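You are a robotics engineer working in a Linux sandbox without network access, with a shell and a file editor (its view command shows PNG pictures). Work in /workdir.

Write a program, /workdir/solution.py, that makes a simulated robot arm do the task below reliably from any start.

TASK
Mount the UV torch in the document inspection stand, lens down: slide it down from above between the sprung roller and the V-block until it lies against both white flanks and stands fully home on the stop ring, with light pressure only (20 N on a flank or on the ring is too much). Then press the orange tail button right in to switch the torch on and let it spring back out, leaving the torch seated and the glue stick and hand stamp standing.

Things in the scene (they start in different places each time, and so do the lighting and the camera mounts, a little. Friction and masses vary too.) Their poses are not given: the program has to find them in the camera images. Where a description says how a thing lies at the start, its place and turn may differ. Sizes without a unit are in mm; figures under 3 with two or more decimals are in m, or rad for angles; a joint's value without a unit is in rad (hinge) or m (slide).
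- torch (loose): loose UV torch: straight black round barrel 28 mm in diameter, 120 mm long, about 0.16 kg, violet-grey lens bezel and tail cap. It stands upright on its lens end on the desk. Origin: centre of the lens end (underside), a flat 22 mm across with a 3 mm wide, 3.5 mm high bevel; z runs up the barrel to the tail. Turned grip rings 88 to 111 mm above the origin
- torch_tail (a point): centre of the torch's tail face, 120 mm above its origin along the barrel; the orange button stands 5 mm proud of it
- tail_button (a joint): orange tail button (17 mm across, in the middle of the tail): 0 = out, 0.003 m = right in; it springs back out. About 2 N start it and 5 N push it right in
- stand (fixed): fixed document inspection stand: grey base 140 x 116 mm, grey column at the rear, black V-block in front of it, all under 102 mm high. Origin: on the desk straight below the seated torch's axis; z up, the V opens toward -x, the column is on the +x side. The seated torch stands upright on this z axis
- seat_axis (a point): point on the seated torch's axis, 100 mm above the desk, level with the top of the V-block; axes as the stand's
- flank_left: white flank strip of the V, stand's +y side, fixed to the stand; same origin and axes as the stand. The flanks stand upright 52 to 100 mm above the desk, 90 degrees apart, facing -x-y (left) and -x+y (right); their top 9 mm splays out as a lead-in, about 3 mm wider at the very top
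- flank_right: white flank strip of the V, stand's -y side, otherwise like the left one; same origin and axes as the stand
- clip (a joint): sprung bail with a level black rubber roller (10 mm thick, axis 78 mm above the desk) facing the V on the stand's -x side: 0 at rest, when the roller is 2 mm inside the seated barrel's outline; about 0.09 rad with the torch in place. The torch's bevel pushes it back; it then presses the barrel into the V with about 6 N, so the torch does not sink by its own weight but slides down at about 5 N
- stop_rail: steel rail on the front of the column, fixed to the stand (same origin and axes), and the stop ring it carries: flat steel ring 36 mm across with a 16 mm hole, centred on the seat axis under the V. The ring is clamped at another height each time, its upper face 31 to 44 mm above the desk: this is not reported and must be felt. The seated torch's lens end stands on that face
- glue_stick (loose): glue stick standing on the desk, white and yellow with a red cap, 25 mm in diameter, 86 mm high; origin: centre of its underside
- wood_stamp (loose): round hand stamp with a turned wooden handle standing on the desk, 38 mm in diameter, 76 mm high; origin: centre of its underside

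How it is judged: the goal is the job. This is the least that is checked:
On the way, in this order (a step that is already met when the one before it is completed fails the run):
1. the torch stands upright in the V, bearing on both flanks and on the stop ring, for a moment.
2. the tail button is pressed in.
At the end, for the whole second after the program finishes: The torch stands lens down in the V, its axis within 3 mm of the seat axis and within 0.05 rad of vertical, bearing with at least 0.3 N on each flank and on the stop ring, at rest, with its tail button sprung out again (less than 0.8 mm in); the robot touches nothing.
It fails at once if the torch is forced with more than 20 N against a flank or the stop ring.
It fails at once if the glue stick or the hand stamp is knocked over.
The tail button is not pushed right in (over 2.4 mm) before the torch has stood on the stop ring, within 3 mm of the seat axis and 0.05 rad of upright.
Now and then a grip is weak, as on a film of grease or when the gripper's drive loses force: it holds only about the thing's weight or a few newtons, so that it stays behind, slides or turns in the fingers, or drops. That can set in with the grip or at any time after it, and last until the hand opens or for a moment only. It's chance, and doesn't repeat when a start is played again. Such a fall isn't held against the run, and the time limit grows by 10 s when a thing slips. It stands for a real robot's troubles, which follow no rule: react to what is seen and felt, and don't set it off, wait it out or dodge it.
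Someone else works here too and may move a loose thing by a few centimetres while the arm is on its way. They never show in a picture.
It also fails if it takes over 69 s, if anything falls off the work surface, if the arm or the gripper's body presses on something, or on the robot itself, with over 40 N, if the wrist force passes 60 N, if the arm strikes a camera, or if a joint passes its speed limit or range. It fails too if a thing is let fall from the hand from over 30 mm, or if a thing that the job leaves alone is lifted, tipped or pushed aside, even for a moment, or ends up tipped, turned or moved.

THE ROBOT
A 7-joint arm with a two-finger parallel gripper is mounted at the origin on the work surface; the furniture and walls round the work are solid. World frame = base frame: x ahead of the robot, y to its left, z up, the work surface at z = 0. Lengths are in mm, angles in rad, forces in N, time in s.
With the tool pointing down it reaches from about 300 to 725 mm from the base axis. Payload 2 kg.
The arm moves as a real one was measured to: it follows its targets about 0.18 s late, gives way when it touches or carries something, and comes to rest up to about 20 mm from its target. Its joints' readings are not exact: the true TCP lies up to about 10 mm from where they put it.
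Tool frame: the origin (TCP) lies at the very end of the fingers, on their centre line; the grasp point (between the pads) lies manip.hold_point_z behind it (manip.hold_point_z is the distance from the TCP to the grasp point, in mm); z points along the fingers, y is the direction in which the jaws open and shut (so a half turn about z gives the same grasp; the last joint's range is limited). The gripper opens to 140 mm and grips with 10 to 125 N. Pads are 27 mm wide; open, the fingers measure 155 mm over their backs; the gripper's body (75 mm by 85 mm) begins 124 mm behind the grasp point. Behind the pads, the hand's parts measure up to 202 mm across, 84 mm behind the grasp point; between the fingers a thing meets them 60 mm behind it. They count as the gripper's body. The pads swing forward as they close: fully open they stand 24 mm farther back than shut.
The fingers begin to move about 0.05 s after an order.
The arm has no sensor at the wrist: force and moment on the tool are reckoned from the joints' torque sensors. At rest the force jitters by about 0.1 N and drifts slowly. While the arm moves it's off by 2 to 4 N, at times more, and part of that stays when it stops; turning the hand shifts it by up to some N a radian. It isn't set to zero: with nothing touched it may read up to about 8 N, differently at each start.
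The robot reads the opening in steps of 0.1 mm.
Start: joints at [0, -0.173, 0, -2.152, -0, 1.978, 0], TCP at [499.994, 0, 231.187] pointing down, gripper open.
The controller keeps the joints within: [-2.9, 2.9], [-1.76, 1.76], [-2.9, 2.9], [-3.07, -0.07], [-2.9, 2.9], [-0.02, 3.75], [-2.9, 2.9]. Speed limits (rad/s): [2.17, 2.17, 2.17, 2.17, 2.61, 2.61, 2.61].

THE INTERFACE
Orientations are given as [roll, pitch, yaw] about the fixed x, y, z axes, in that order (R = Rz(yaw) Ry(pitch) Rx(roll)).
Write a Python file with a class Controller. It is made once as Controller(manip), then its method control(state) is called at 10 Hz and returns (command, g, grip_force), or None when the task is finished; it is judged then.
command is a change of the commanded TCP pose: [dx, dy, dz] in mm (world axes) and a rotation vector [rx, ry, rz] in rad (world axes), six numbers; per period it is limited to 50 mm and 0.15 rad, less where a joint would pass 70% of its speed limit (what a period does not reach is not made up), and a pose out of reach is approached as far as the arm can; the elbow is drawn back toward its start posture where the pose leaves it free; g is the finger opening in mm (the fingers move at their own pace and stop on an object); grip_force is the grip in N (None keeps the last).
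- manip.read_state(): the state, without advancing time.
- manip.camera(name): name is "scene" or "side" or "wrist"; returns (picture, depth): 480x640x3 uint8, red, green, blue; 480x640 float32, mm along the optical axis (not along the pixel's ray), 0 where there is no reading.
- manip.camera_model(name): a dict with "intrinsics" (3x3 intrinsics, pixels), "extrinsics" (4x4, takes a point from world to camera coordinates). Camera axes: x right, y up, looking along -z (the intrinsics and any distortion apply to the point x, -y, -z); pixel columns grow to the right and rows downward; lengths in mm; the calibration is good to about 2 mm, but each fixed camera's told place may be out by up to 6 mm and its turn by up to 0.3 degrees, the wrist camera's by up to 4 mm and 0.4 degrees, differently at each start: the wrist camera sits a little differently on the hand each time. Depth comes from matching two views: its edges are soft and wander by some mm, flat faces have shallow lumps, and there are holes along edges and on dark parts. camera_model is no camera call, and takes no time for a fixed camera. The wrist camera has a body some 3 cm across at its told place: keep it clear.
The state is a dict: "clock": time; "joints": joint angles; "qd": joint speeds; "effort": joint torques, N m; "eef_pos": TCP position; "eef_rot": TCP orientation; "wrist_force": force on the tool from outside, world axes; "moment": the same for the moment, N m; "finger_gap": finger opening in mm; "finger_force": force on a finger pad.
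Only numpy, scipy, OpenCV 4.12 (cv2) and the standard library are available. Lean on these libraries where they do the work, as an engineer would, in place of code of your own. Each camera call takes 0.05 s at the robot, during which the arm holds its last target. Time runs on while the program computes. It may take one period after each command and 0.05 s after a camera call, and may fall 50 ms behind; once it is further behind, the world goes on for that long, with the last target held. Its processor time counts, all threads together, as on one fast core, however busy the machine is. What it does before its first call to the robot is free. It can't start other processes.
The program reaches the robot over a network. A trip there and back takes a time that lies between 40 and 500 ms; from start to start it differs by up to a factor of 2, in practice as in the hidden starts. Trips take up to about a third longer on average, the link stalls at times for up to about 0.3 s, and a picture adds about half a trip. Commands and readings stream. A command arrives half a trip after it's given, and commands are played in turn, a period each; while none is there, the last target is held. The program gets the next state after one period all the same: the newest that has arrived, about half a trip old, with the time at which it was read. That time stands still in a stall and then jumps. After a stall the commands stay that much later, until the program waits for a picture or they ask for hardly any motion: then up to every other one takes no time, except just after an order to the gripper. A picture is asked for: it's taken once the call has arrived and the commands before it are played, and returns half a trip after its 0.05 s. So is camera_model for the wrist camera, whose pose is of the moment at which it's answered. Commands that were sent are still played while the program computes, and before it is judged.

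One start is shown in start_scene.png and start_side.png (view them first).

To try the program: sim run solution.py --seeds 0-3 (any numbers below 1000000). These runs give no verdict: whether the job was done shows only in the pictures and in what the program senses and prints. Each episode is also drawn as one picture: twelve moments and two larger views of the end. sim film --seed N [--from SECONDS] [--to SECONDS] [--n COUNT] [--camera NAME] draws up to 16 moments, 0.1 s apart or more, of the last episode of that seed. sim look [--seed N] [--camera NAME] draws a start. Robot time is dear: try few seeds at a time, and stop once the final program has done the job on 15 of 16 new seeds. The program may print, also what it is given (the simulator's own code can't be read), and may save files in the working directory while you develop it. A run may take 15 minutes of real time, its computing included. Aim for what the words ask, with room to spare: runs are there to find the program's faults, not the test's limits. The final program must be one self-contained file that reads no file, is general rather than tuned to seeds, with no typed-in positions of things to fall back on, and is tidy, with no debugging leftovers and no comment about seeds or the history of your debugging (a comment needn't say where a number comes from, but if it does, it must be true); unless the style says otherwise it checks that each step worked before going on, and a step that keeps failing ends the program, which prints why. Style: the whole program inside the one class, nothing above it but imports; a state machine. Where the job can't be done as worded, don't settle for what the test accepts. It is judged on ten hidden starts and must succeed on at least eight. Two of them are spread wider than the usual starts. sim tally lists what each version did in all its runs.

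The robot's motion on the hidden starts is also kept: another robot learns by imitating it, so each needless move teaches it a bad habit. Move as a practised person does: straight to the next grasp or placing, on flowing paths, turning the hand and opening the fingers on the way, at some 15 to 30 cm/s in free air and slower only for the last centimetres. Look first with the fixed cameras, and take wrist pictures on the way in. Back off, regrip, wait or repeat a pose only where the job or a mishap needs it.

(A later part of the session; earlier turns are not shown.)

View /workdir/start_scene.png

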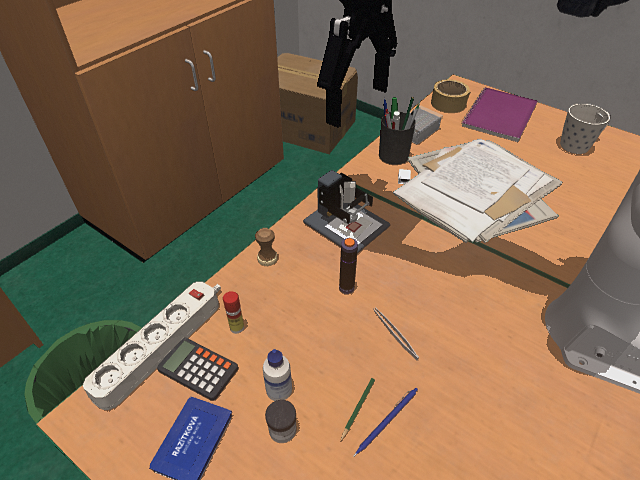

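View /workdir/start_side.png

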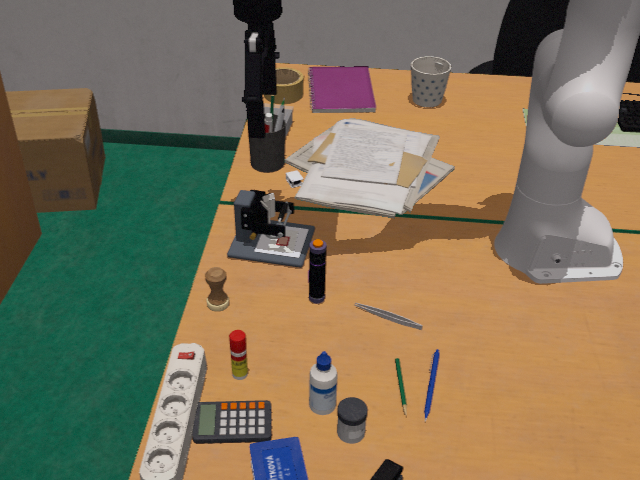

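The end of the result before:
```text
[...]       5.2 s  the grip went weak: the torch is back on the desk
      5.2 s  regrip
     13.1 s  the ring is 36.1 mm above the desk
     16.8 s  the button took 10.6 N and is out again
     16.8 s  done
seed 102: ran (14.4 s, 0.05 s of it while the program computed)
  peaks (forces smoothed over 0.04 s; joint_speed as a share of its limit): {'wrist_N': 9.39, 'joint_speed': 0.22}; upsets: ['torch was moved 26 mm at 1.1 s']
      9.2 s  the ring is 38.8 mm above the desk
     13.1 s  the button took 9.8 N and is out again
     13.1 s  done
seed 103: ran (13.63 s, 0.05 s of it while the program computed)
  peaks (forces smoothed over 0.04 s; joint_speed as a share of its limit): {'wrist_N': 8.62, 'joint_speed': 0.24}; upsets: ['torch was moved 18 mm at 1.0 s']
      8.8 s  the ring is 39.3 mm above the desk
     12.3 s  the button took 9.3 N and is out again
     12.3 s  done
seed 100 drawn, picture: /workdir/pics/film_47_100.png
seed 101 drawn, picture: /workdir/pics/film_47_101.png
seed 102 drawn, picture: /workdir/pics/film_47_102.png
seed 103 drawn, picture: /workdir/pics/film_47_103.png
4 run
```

```bash
cd /workdir && python3 - <<'E'
import pickle,numpy as np
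for n,a,b in((37,35.3,39.5),(32,3.6,8.5)):
    log,_=pickle.load(open(f'runs/{n}.pkl','rb'))
    print(n)
    for e in log:
        st=e['st']
        if a<st['clock']<b: print(f"{st['clock']:.2f} {e['name']:10s} gap {st['finger_gap']:.1f} ff {st['finger_force']:.1f} pos {np.round(e['pos'],1)} goal {np.round(e['goal'],1)} F {np.round(st['wrist_force'],1)}")
E
```

View /workdir/pics/film_47_101.png

```text
37
35.43 grasp      gap 84.0 ff 0.0 pos [446.5  81.6  82.8] goal [446.9  81.7  81.4] F [-1.  -1.6 -5.7]
35.53 grasp      gap 84.0 ff 0.0 pos [446.6  81.   82.8] goal [446.9  81.7  81.4] F [-1.2 -1.9 -5. ]
35.62 grasp      gap 84.0 ff 0.0 pos [446.6  80.9  82.8] goal [446.9  81.7  81.4] F [-1.1 -2.  -4.8]
35.73 grasp      gap 76.1 ff 0.0 pos [446.4  81.2  82.7] goal [446.9  81.7  81.4] F [-1.5 -1.8 -4.9]
35.82 grasp      gap 55.4 ff 0.0 pos [446.2  81.8  82.4] goal [446.9  81.7  81.4] F [-1.1 -0.8 -5.7]
35.93 grasp      gap 26.7 ff 25.9 pos [447.   80.8  82.6] goal [446.9  81.7  81.4] F [-2.8 -1.2  6.7]
36.03 carry      gap 25.8 ff 49.3 pos [448.1  79.9  83. ] goal [446.9  81.7  84.3] F [-0.3 -0.6 -6.6]
36.12 carry      gap 25.8 ff 49.6 pos [448.1  79.3  82.8] goal [446.9  81.7  92.9] F [-0.7 -1.1 -6.2]
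36.23 carry      gap 27.6 ff 7.6 pos [447.9  79.1  82.6] goal [446.9  81.7  90.3] F [-0.2 -0.7 -5.3]
36.33 carry      gap 27.7 ff 5.8 pos [448.2  79.4  83.3] goal [446.9  81.7  83.9] F [-1.5 -1.4 -7.7]
36.43 carry      gap 27.7 ff 5.2 pos [448.2  80.3  88.8] goal [446.9  81.7  81.4] F [-1.5 -1.7 -5.9]
36.52 carry      gap 27.7 ff 4.7 pos [450.5  81.8  93.4] goal [446.9  81.7  81.4] F [-1.6 -0.9 -3.2]
36.63 carry      gap 27.7 ff 5.1 pos [450.5  82.9  90.6] goal [446.9  81.7  81.4] F [-1.7 -1.7 -2.4]
36.73 carry      gap 27.7 ff 5.5 pos [449.2  84.   86.8] goal [446.9  81.7  81.4] F [-0.3 -2.4 -3.6]
36.83 carry      gap 27.7 ff 5.5 pos [448.5  85.5  86. ] goal [446.9  81.7  81.4] F [-0.5 -2.3 -2.8]
36.91 carry      gap 27.7 ff 5.6 pos [448.3  85.9  86. ] goal [446.9  81.7  81.4] F [-0.2 -2.4 -2.7]
37.03 carry      gap 27.7 ff 5.6 pos [448.3  85.2  85.9] goal [446.9  81.7  81.4] F [-0.4 -0.9 -2.8]
37.13 carry      gap 27.7 ff 5.6 pos [448.4  83.9  85.8] goal [446.9  81.7  81.4] F [-0.1 -0.4 -2.7]
37.22 carry      gap 27.7 ff 5.6 pos [448.6  82.5  85.8] goal [446.9  81.7  81.4] F [ 0.  -0.2 -2.4]
37.33 carry      gap 27.7 ff 5.7 pos [449.   80.4  85.8] goal [446.9  81.7  81.4] F [-1.2 -0.4 -3.5]
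37.42 carry      gap 27.7 ff 5.7 pos [449.2  79.3  85.8] goal [446.9  81.7  81.4] F [-0.9 -0.6 -3.9]
37.52 regrip     gap 27.7 ff 5.7 pos [449.3  78.6  85.8] goal [449.3  78.6  85.8] F [-1.1 -0.8 -3.5]
37.63 regrip     gap 27.7 ff 5.7 pos [449.2  78.8  85.8] goal [449.3  78.6  85.8] F [-1.1 -1.5 -3. ]
37.73 regrip     gap 27.7 ff 5.7 pos [448.8  80.   85.4] goal [449.3  78.6  85.8] F [-1.8 -0.3 -3.1]
37.82 regrip     gap 27.7 ff 5.7 pos [448.6  80.7  85.3] goal [449.3  78.6  85.8] F [-1.5  0.5 -3.6]
38.16 grasp      gap 46.0 ff 0.0 pos [449.6  77.   87.4] goal [449.3  80.4  83.9] F [-1.4 -0.9 -3.3]
38.23 grasp      gap 46.0 ff 0.0 pos [449.9  76.4  87.3] goal [449.3  80.9  81.4] F [-1.6 -1.  -3.1]
38.59 grasp      gap 46.0 ff 0.0 pos [449.3  82.7  83.4] goal [449.3  80.9  81.4] F [-2.4 -2.  -3.9]
38.69 grasp      gap 46.0 ff 0.0 pos [448.1  83.8  80.2] goal [449.3  80.9  81.4] F [-2.  -1.9 -4.4]
38.79 grasp      gap 43.6 ff 0.0 pos [447.4  83.4  78.6] goal [449.3  80.9  81.4] F [-2.4 -2.  -4. ]
38.90 carry      gap 26.1 ff 48.9 pos [448.1  83.   79. ] goal [449.3  80.9  84.5] F [-1.1 -1.4 -4.3]
39.00 carry      gap 26.1 ff 49.3 pos [447.9  82.2  78.8] goal [449.3  80.9  93.7] F [-1.6 -1.5 -2.4]
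39.10 carry      gap 26.1 ff 49.1 pos [448.   81.6  78.8] goal [449.3  80.9 109.2] F [-1.4 -1.5 -5.5]
39.20 carry      gap 26.1 ff 49.1 pos [448.2  81.1  79.2] goal [449.3  80.9 130.9] F [-0.4 -2.  -7.1]
39.30 carry      gap 26.1 ff 49.1 pos [447.8  80.3  84. ] goal [449.3  80.9 156.1] F [-0.4 -2.5 -8.4]
39.38 carry      gap 26.1 ff 49.1 pos [448.5  79.9  92.5] goal [449.3  80.9 177.3] F [-0.9 -0.2 -8.6]
39.49 carry      gap 26.1 ff 49.1 pos [450.5  80.  112.7] goal [449.5  78.3 193.8] F [-1.5 -0.2 -7.5]
32
3.65 grasp      gap 84.0 ff 0.0 pos [439.1 289.8  83.5] goal [438.6 291.9  81.4] F [-4.1  0.7 -0.1]
3.74 grasp      gap 84.0 ff 0.0 pos [439.  290.1  82.1] goal [438.6 291.9  81.4] F [-4.5  1.   0.1]
3.85 grasp      gap 67.9 ff 0.0 pos [439.1 290.5  82.1] goal [438.6 291.9  81.4] F [-4.4  0.8  0.1]
3.94 grasp      gap 44.9 ff 0.0 pos [439.6 290.8  82.3] goal [438.6 291.9  81.4] F [-3.6  0.8  0.2]
4.04 carry      gap 26.0 ff 48.7 pos [440.4 291.2  82.5] goal [438.6 291.9  84.5] F [-3.8  2.1  0.4]
4.15 carry      gap 26.0 ff 49.1 pos [440.5 291.2  82.4] goal [438.6 291.9  93.9] F [-3.8  1.2  3.6]
4.23 carry      gap 25.9 ff 49.1 pos [440.6 291.3  82.5] goal [438.6 291.9 109.5] F [-3.7  1.3  1.4]
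4.34 carry      gap 27.5 ff 10.9 pos [440.3 291.4  83.3] goal [438.6 291.9 106. ] F [-3.6  1.9 -1.4]
4.45 carry      gap 27.5 ff 8.9 pos [440.  291.3  90.4] goal [438.6 291.9  95.5] F [-4.2  1.8 -3.4]
4.53 carry      gap 27.5 ff 6.8 pos [441.1 291.5 101.8] goal [438.6 291.9  84.9] F [-2.2  3.2 -1.8]
4.65 carry      gap 24.0 ff 54.9 pos [444.5 293.3 110.3] goal [438.6 291.9  81.4] F [-2.7  2.4  2.5]
4.75 carry      gap 24.0 ff 56.3 pos [445.8 294.4 106.8] goal [438.6 291.9  81.4] F [-5.8  0.9 13.9]
4.85 carry      gap 24.0 ff 56.3 pos [446.8 294.6 106.8] goal [438.6 291.9  81.4] F [-6.4 -0.4 14.4]
4.95 carry      gap 24.0 ff 56.2 pos [446.7 294.8 106.8] goal [438.6 291.9  81.4] F [-6.4 -0.8 14.1]
5.04 carry      gap 24.0 ff 56.2 pos [446.7 294.7 106.8] goal [438.6 291.9  81.4] F [-6.3 -0.4 13.8]
5.14 carry      gap 24.0 ff 56.2 pos [446.2 294.7 106.8] goal [438.6 291.9  81.4] F [-5.7  0.2 14.4]
5.25 carry      gap 24.0 ff 56.1 pos [445.  294.6 106.8] goal [438.6 291.9  81.4] F [-4.3  0.2 12.3]
5.34 carry      gap 24.0 ff 56.0 pos [444.4 294.3 106.8] goal [438.6 291.9  81.4] F [-3.3  1.4 11.3]
5.45 carry      gap 24.0 ff 56.0 pos [444.4 294.3 106.8] goal [438.6 291.9  81.4] F [-3.3  1.3 11.1]
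5.54 carry      gap 24.0 ff 56.0 pos [444.4 294.2 106.8] goal [438.6 291.9  81.4] F [-3.4  1.4 11.3]
5.63 carry      gap 24.0 ff 56.0 pos [444.4 294.2 106.7] goal [438.6 291.9  81.4] F [-3.3  1.8 11.7]
5.74 regrip     gap 24.0 ff 56.1 pos [444.6 294.2 106.7] goal [444.6 294.2 106.7] F [-3.7  1.4 13.2]
5.84 regrip     gap 24.0 ff 56.3 pos [445.2 294.3 106.7] goal [444.6 294.2 106.7] F [-4.7  1.3 15.2]
5.95 regrip     gap 24.0 ff 56.2 pos [445.4 294.3 106.8] goal [444.6 294.2 106.7] F [-5.3  1.9 13.1]
6.05 regrip     gap 24.0 ff 55.0 pos [444.2 293.4 107.1] goal [444.6 294.2 106.7] F [-4.   2.1  0.9]
6.31 grasp      gap 46.0 ff 0.0 pos [443.6 291.8 104.1] goal [443.2 293.9 103.8] F [-2.8  2.2  0.2]
6.42 grasp      gap 46.0 ff 0.0 pos [444.2 291.8 103.1] goal [440.9 293.3  94.5] F [-2.5  1.   0.6]
6.53 grasp      gap 46.0 ff 0.0 pos [444.2 292.1 102.6] goal [440.1 293.1  84.8] F [-2.6  0.2  0.9]
6.62 grasp      gap 46.0 ff 0.0 pos [442.9 292.8 100.5] goal [440.1 293.1  81.6] F [-2.2 -0.1  1.2]
6.90 grasp      gap 46.0 ff 0.0 pos [436.8 294.5  79.9] goal [440.1 293.1  81.6] F [-3.6  1.  -1.3]
6.99 grasp      gap 46.0 ff 0.0 pos [436.4 294.4  78.4] goal [440.1 293.1  81.6] F [-3.1  1.1 -1. ]
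7.06 grasp      gap 46.0 ff 0.0 pos [436.7 294.3  78.5] goal [440.1 293.1  81.6] F [-2.9  1.  -1. ]
7.06 grasp      gap 46.0 ff 0.0 pos [436.7 294.3  78.5] goal [440.1 293.1  81.6] F [-2.9  1.  -1. ]
7.28 grasp      gap 46.0 ff 0.0 pos [438.3 293.3  78.6] goal [440.1 293.1  81.6] F [-2.2  1.  -0.2]
7.40 grasp      gap 46.0 ff 0.0 pos [438.9 292.5  78.2] goal [440.1 293.1  81.6] F [-2.4  1.1  0.1]
7.50 grasp      gap 46.0 ff 0.0 pos [439.  292.1  78. ] goal [440.1 293.1  81.6] F [-2.6  1.  -0.1]
7.60 grasp      gap 46.0 ff 0.0 pos [439.4 291.5  78. ] goal [440.1 293.1  81.6] F [-2.8  1.3 -0.3]
7.69 grasp      gap 46.0 ff 0.0 pos [440.  290.8  78. ] goal [440.1 293.1  81.6] F [-2.3  1.6  0.9]
7.79 grasp      gap 46.0 ff 0.0 pos [440.5 290.2  78. ] goal [440.1 293.1  81.6] F [-2.6  1.8  0.6]
7.90 grasp      gap 46.0 ff 0.0 pos [440.7 289.9  78. ] goal [440.1 293.1  81.6] F [-2.6  1.9  0.9]
7.98 grasp      gap 46.0 ff 0.0 pos [440.6 289.9  78. ] goal [440.1 293.1  81.6] F [-2.9  1.9  0.8]
8.10 grasp      gap 46.0 ff 0.0 pos [440.3 290.4  78. ] goal [440.1 293.1  81.6] F [-2.5  1.7  0.5]
8.20 grasp      gap 41.9 ff 0.0 pos [439.9 291.1  78.1] goal [440.1 293.1  81.6] F [-2.7  2.   0.6]
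8.30 carry      gap 26.1 ff 48.9 pos [439.6 292.3  78.8] goal [440.1 293.1  84.7] F [-2.9  0.1 -1. ]
8.40 carry      gap 26.1 ff 48.9 pos [438.8 293.2  78.8] goal [440.1 293.1  94. ] F [-2.5  1.  -2. ]
```

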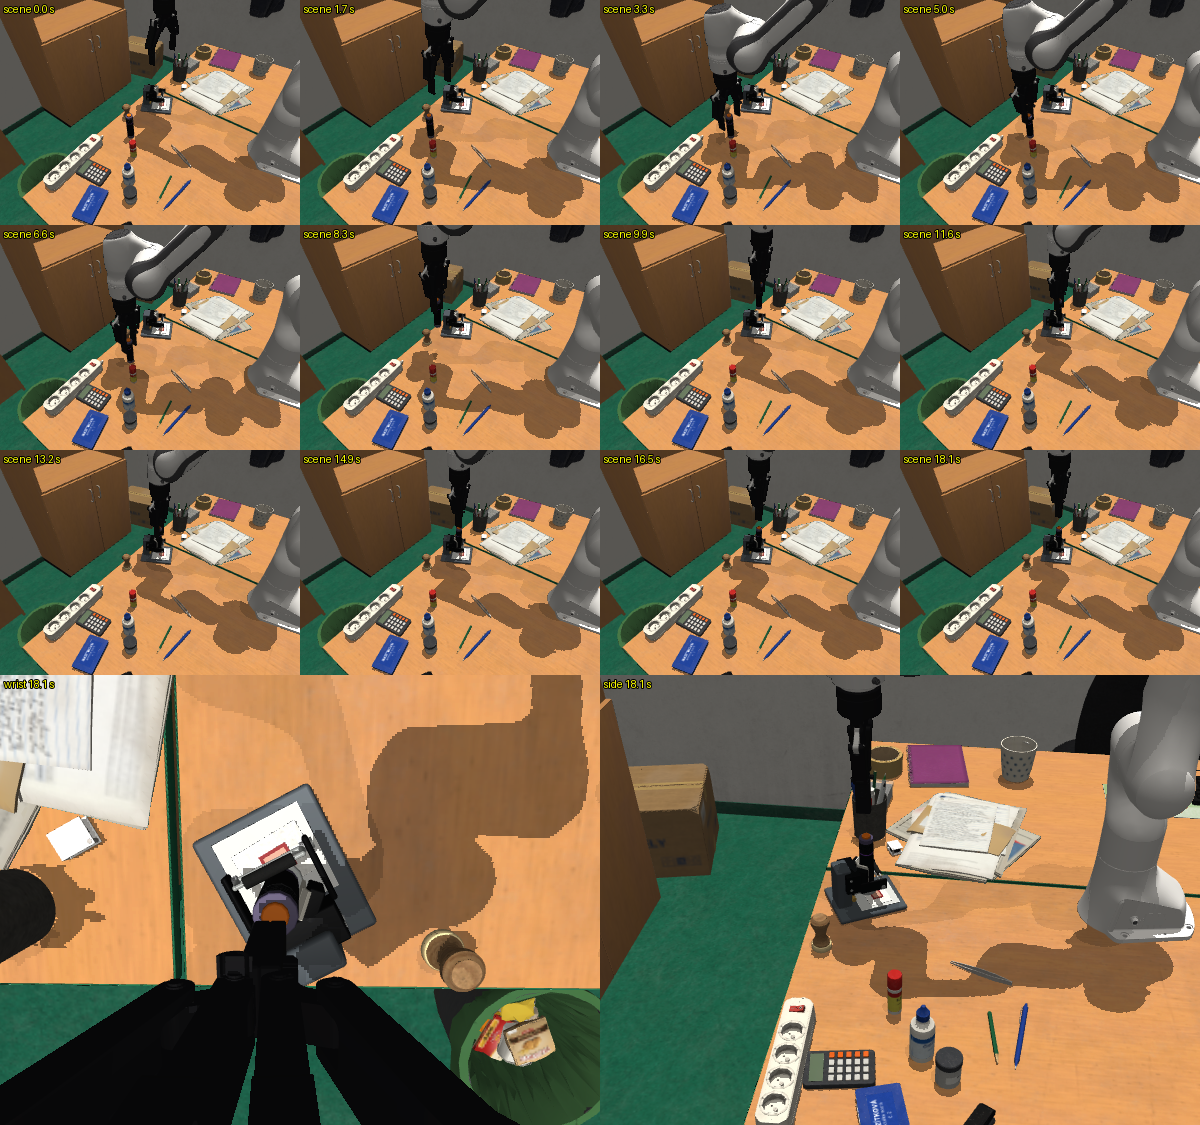

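```bash
cd /workdir && sim run solution.py --seeds 104-109 | grep -v -E "s  (survey|reach|grasp|carry|align|insert|seat|release|press)$|printed"
```

```text
seed 104: ran (14.12 s, 0.07 s of it while the program computed)
  peaks (forces smoothed over 0.04 s; joint_speed as a share of its limit): {'wrist_N': 10.88, 'joint_speed': 0.28}
      8.9 s  the ring is 36.5 mm above the desk
     12.8 s  the button took 10.5 N and is out again
     12.8 s  done
seed 105: ran (14.94 s)
  peaks (forces smoothed over 0.04 s; joint_speed as a share of its limit): {'wrist_N': 13.58, 'joint_speed': 0.22}; upsets: ['torch was moved 29 mm at 1.5 s']
      9.2 s  the ring is 37.6 mm above the desk
     13.6 s  the button took 12.0 N and is out again
     13.6 s  done
seed 106: ran (13.4 s)
  peaks (forces smoothed over 0.04 s; joint_speed as a share of its limit): {'wrist_N': 9.64, 'joint_speed': 0.24}
      8.6 s  the ring is 42.7 mm above the desk
     12.1 s  the button took 9.6 N and is out again
     12.1 s  done
seed 107: ran (14.22 s, 0.06 s of it while the program computed)
  peaks (forces smoothed over 0.04 s; joint_speed as a share of its limit): {'wrist_N': 8.94, 'joint_speed': 0.23}
      9.1 s  the ring is 36.7 mm above the desk
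     12.9 s  the button took 10.2 N and is out again
     12.9 s  done
seed 108: ran (16.28 s, 0.06 s of it while the program computed)
  peaks (forces smoothed over 0.04 s; joint_speed as a share of its limit): {'wrist_N': 10.92, 'joint_speed': 0.24}; upsets: ['torch was moved 27 mm at 1.5 s']
     10.9 s  the ring is 34.5 mm above the desk
     14.9 s  the button took 10.3 N and is out again
     14.9 s  done
seed 109: ran (14.67 s, 0.05 s of it while the program computed)
  peaks (forces smoothed over 0.04 s; joint_speed as a share of its limit): {'wrist_N': 8.66, 'joint_speed': 0.23}
      9.7 s  the ring is 38.6 mm above the desk
     13.3 s  the button took 10.6 N and is out again
     13.3 s  done
seed 104 drawn, picture: /workdir/pics/film_53_104.png
seed 105 drawn, picture: /workdir/pics/film_53_105.png
seed 106 drawn, picture: /workdir/pics/film_53_106.png
seed 107 drawn, picture: /workdir/pics/film_53_107.png
seed 108 drawn, picture: /workdir/pics/film_53_108.png
seed 109 drawn, picture: /workdir/pics/film_53_109.png
6 run
```

```bash
cd /workdir && sim run solution.py --seeds 110-115 | grep -v -E "s  (survey|reach|grasp|carry|align|insert|seat|release|press)$|printed"
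```

```text
seed 110: ran (15.99 s)
  peaks (forces smoothed over 0.04 s; joint_speed as a share of its limit): {'wrist_N': 10.79, 'joint_speed': 0.26}
     10.5 s  the ring is 34.5 mm above the desk
     14.6 s  the button took 10.8 N and is out again
     14.6 s  done
seed 111: ran (13.46 s, 0.1 s of it while the program computed)
  peaks (forces smoothed over 0.04 s; joint_speed as a share of its limit): {'wrist_N': 10.37, 'joint_speed': 0.25}
      8.4 s  the ring is 42.0 mm above the desk
     12.1 s  the button took 9.8 N and is out again
     12.1 s  done
seed 112: ran (16.61 s)
  peaks (forces smoothed over 0.04 s; joint_speed as a share of its limit): {'wrist_N': 9.91, 'joint_speed': 0.25}
     11.3 s  the ring is 32.5 mm above the desk
     15.3 s  the button took 9.9 N and is out again
     15.3 s  done
seed 113: ran (16.49 s)
  peaks (forces smoothed over 0.04 s; joint_speed as a share of its limit): {'wrist_N': 13.12, 'joint_speed': 0.25}
     10.9 s  the ring is 36.0 mm above the desk
     15.2 s  the button took 12.1 N and is out again
     15.2 s  done
seed 114: ran (14.02 s, 0.06 s of it while the program computed)
  peaks (forces smoothed over 0.04 s; joint_speed as a share of its limit): {'wrist_N': 9.75, 'joint_speed': 0.24}
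      9.2 s  the ring is 38.7 mm above the desk
     12.7 s  the button took 10.6 N and is out again
     12.7 s  done
seed 115: ran (15.89 s, 0.05 s of it while the program computed)
  peaks (forces smoothed over 0.04 s; joint_speed as a share of its limit): {'wrist_N': 11.21, 'joint_speed': 0.24}
     10.6 s  the ring is 30.9 mm above the desk
     14.5 s  the button took 9.8 N and is out again
     14.5 s  done
seed 110 drawn, picture: /workdir/pics/film_59_110.png
seed 111 drawn, picture: /workdir/pics/film_59_111.png
seed 112 drawn, picture: /workdir/pics/film_59_112.png
seed 113 drawn, picture: /workdir/pics/film_59_113.png
seed 114 drawn, picture: /workdir/pics/film_59_114.png
seed 115 drawn, picture: /workdir/pics/film_59_115.png
6 run
```

```bash
cd /workdir && python3 - <<'E'
import cv2,glob,numpy as np
for k,rng in enumerate((range(100,108),range(108,116))):
    t=[]
    for s in rng:
        im=cv2.imread(sorted(glob.glob(f'pics/film_*_{s}.png'))[-1])
        e=np.hstack([im[675:1075,100:500],im[725:1125,700:1050]]).copy()
        cv2.putText(e,str(s),(5,30),0,1,(0,255,255),2); t.append(e)
    cv2.imwrite(f'ends{k}.png',np.vstack([np.hstack(t[i:i+2]) for i in range(0,8,2)]))
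E
sim tally | tail -30
```

View /workdir/ends0.png

View /workdir/ends1.png

```text
versions 1-3: 6 runs
version 4, dev.py: 4 runs, on seeds 1-4; peak wrist force 13 N, highest fall 0 mm
version 5, dev.py: 3 runs, on seeds 5-7; peak wrist force 13 N, highest fall 79 mm
version 6, dev.py: 3 runs, on seeds 5-7; peak wrist force 12 N, highest fall 658 mm
version 7, dev.py: 2 runs, on seeds 8-9; peak wrist force 11 N, highest fall 0 mm
version 8, dev.py: 8 runs, on seeds 10-17; peak wrist force 14 N, highest fall 0 mm
version 9, dev.py: 4 runs, on seeds 10,15,17-18; peak wrist force 13 N, highest fall 0 mm
version 10, dev.py: 4 runs, on seeds 10,15,17,19; peak wrist force 10 N, highest fall 0 mm
version 11, dev.py: 2 runs, on seeds 20-21; peak wrist force 9 N, highest fall 0 mm
version 12, dev.py: 4 runs, on seeds 22-25; peak wrist force 16 N, highest fall 102 mm
version 13, dev.py: 1 runs, on seeds 23; peak wrist force 9 N, highest fall 81 mm
version 14, dev.py: 2 runs, on seeds 22-23; peak wrist force 10 N, highest fall 92 mm
version 15, solution.py as it stands: 16 runs, on seeds 100-115; peak wrist force 14 N, highest fall 0 mm
```

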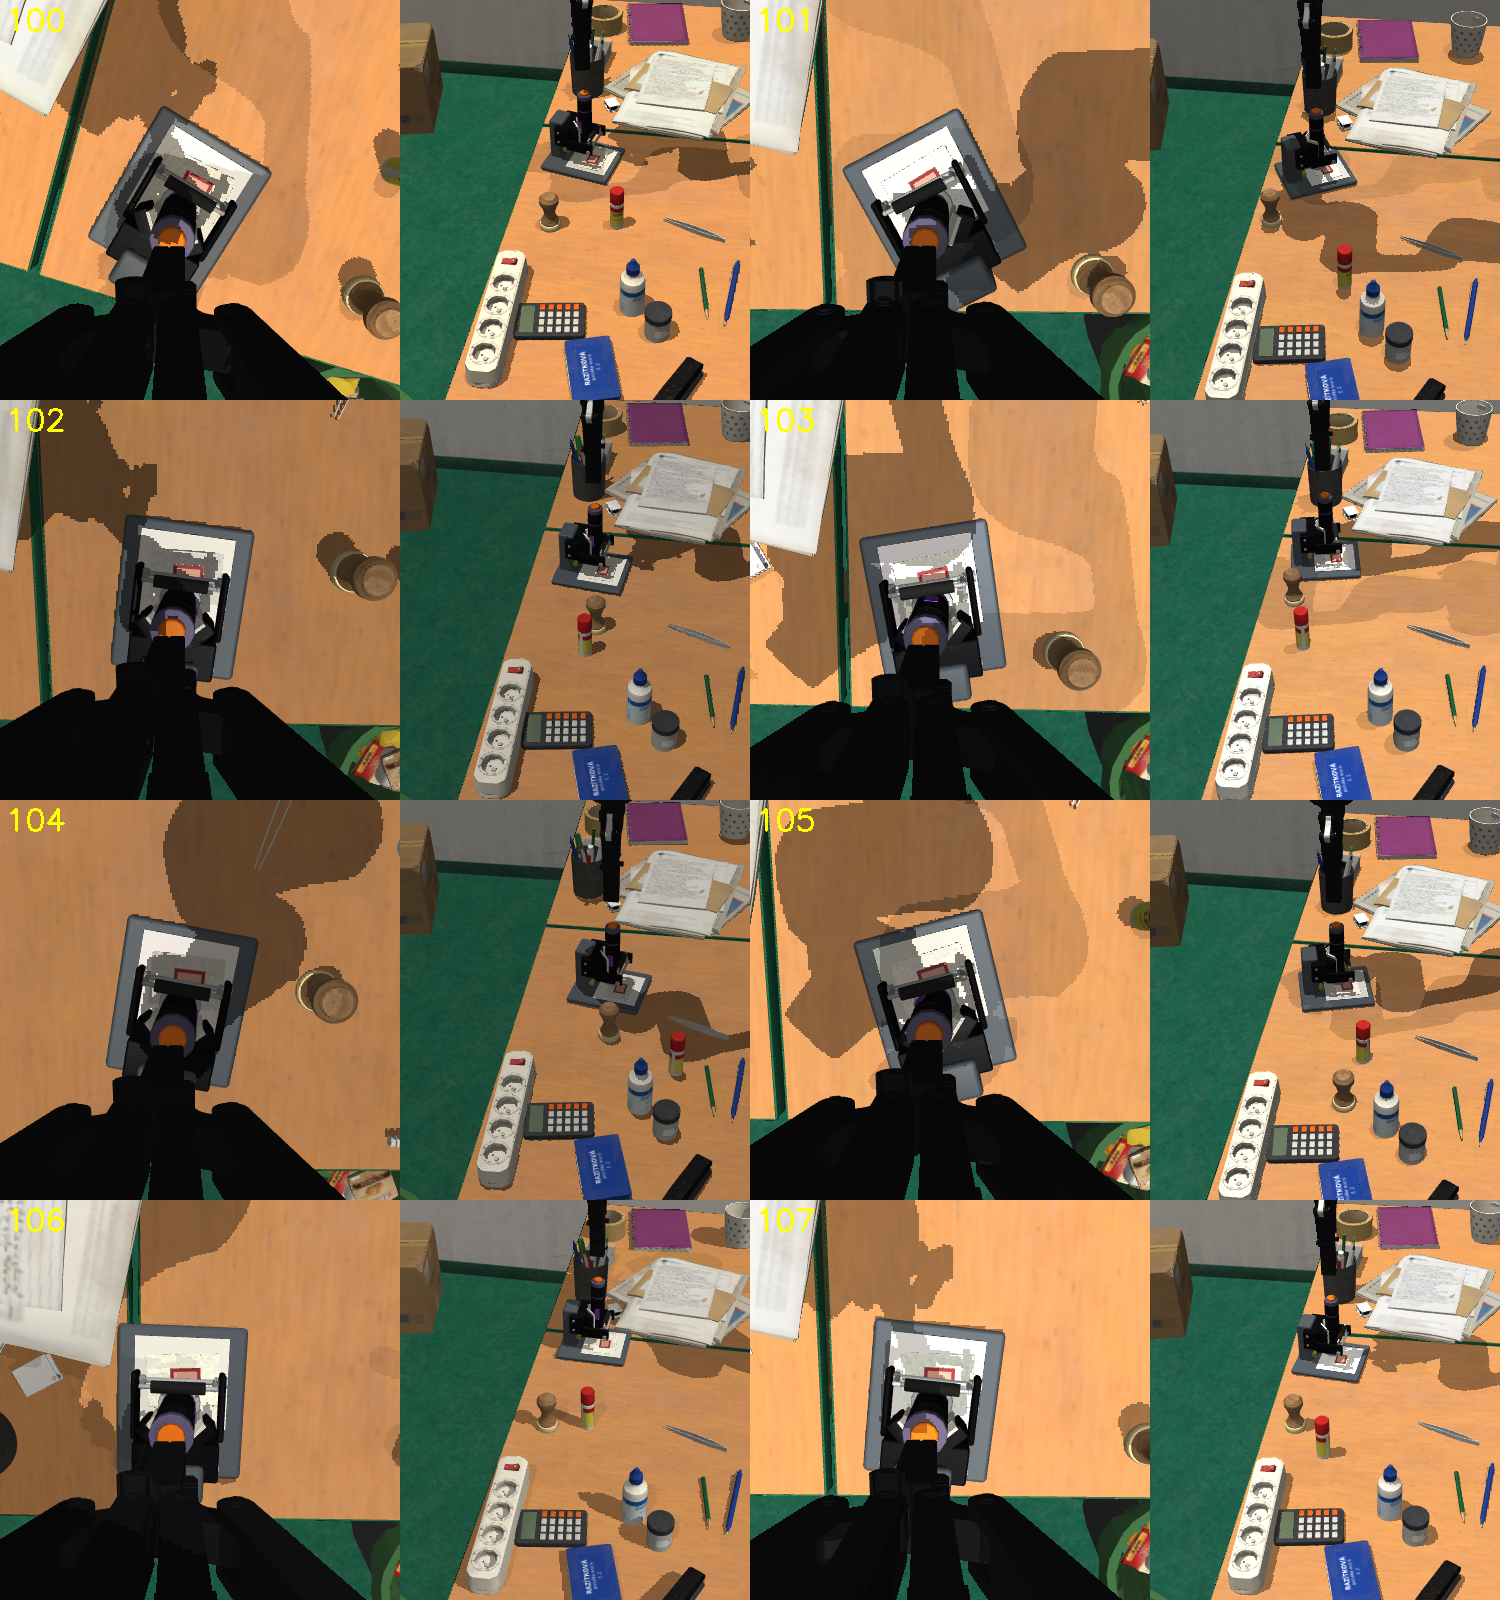

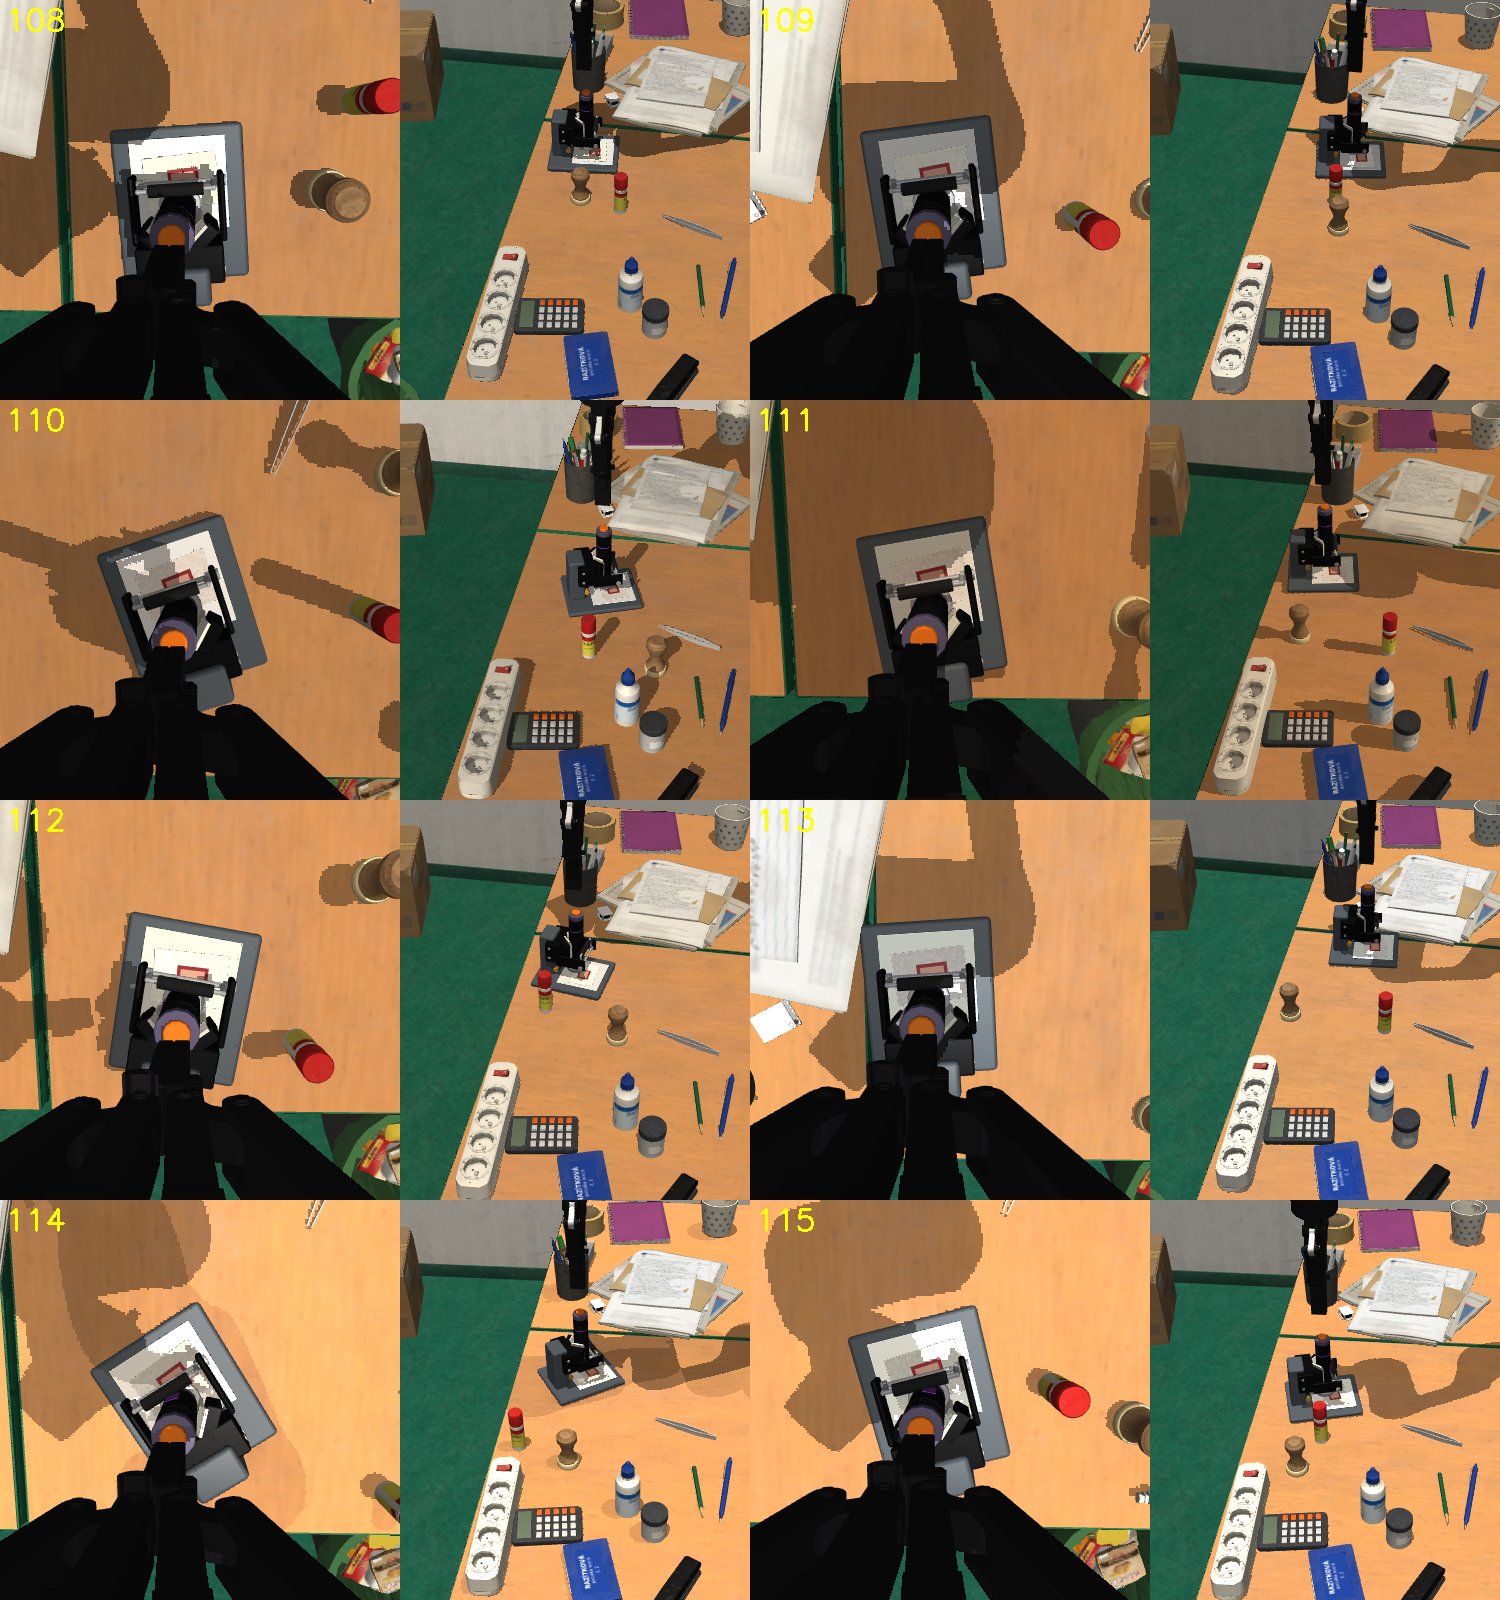

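```bash
cd /workdir && python3 - <<'E'
import numpy as np
from types import SimpleNamespace as N
from solution import Controller
for name in ('_shift','_stand_up'):
    c=Controller(None)
    c.state=dict(clock=0,finger_gap=26,finger_force=49,joints=c.HOME); c.force=np.zeros(3); c.pos,c.rot=c.goal_pos,c.goal_rot
    c.held=N(lens=np.array([0,0,80.]),axis=np.array([0,0,-1.]))
    plan=N(position=np.array([450,150,80.]),rotation=c._pointing_down(.5),spot=np.array([450,150.]))
    c._plan_shift=c._plan_stand_up=lambda *a:plan; c._wrist_view=lambda:None; c._see_held=lambda v:True
    g=getattr(c,name)(); n=0
    try:
        while True: next(g); n+=1; c.pos,c.rot=c.goal_pos,c.goal_rot; c.state['clock']+=.1
    except StopIteration as e: print(name,n,e.value,np.round(c.goal_pos))
E
head -12 solution.py; grep -n -i -E "seed|debug|pickle|open\(" solution.py
```

```text
_shift 44 search [450. 150.  66.]
_stand_up 57 reach [450. 150. 190.]
from collections import deque
from itertools import product
from types import SimpleNamespace

import cv2
import numpy as np
from scipy.interpolate import CubicHermiteSpline
from scipy.optimize import least_squares
from scipy.spatial.transform import Rotation


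class Controller:
```

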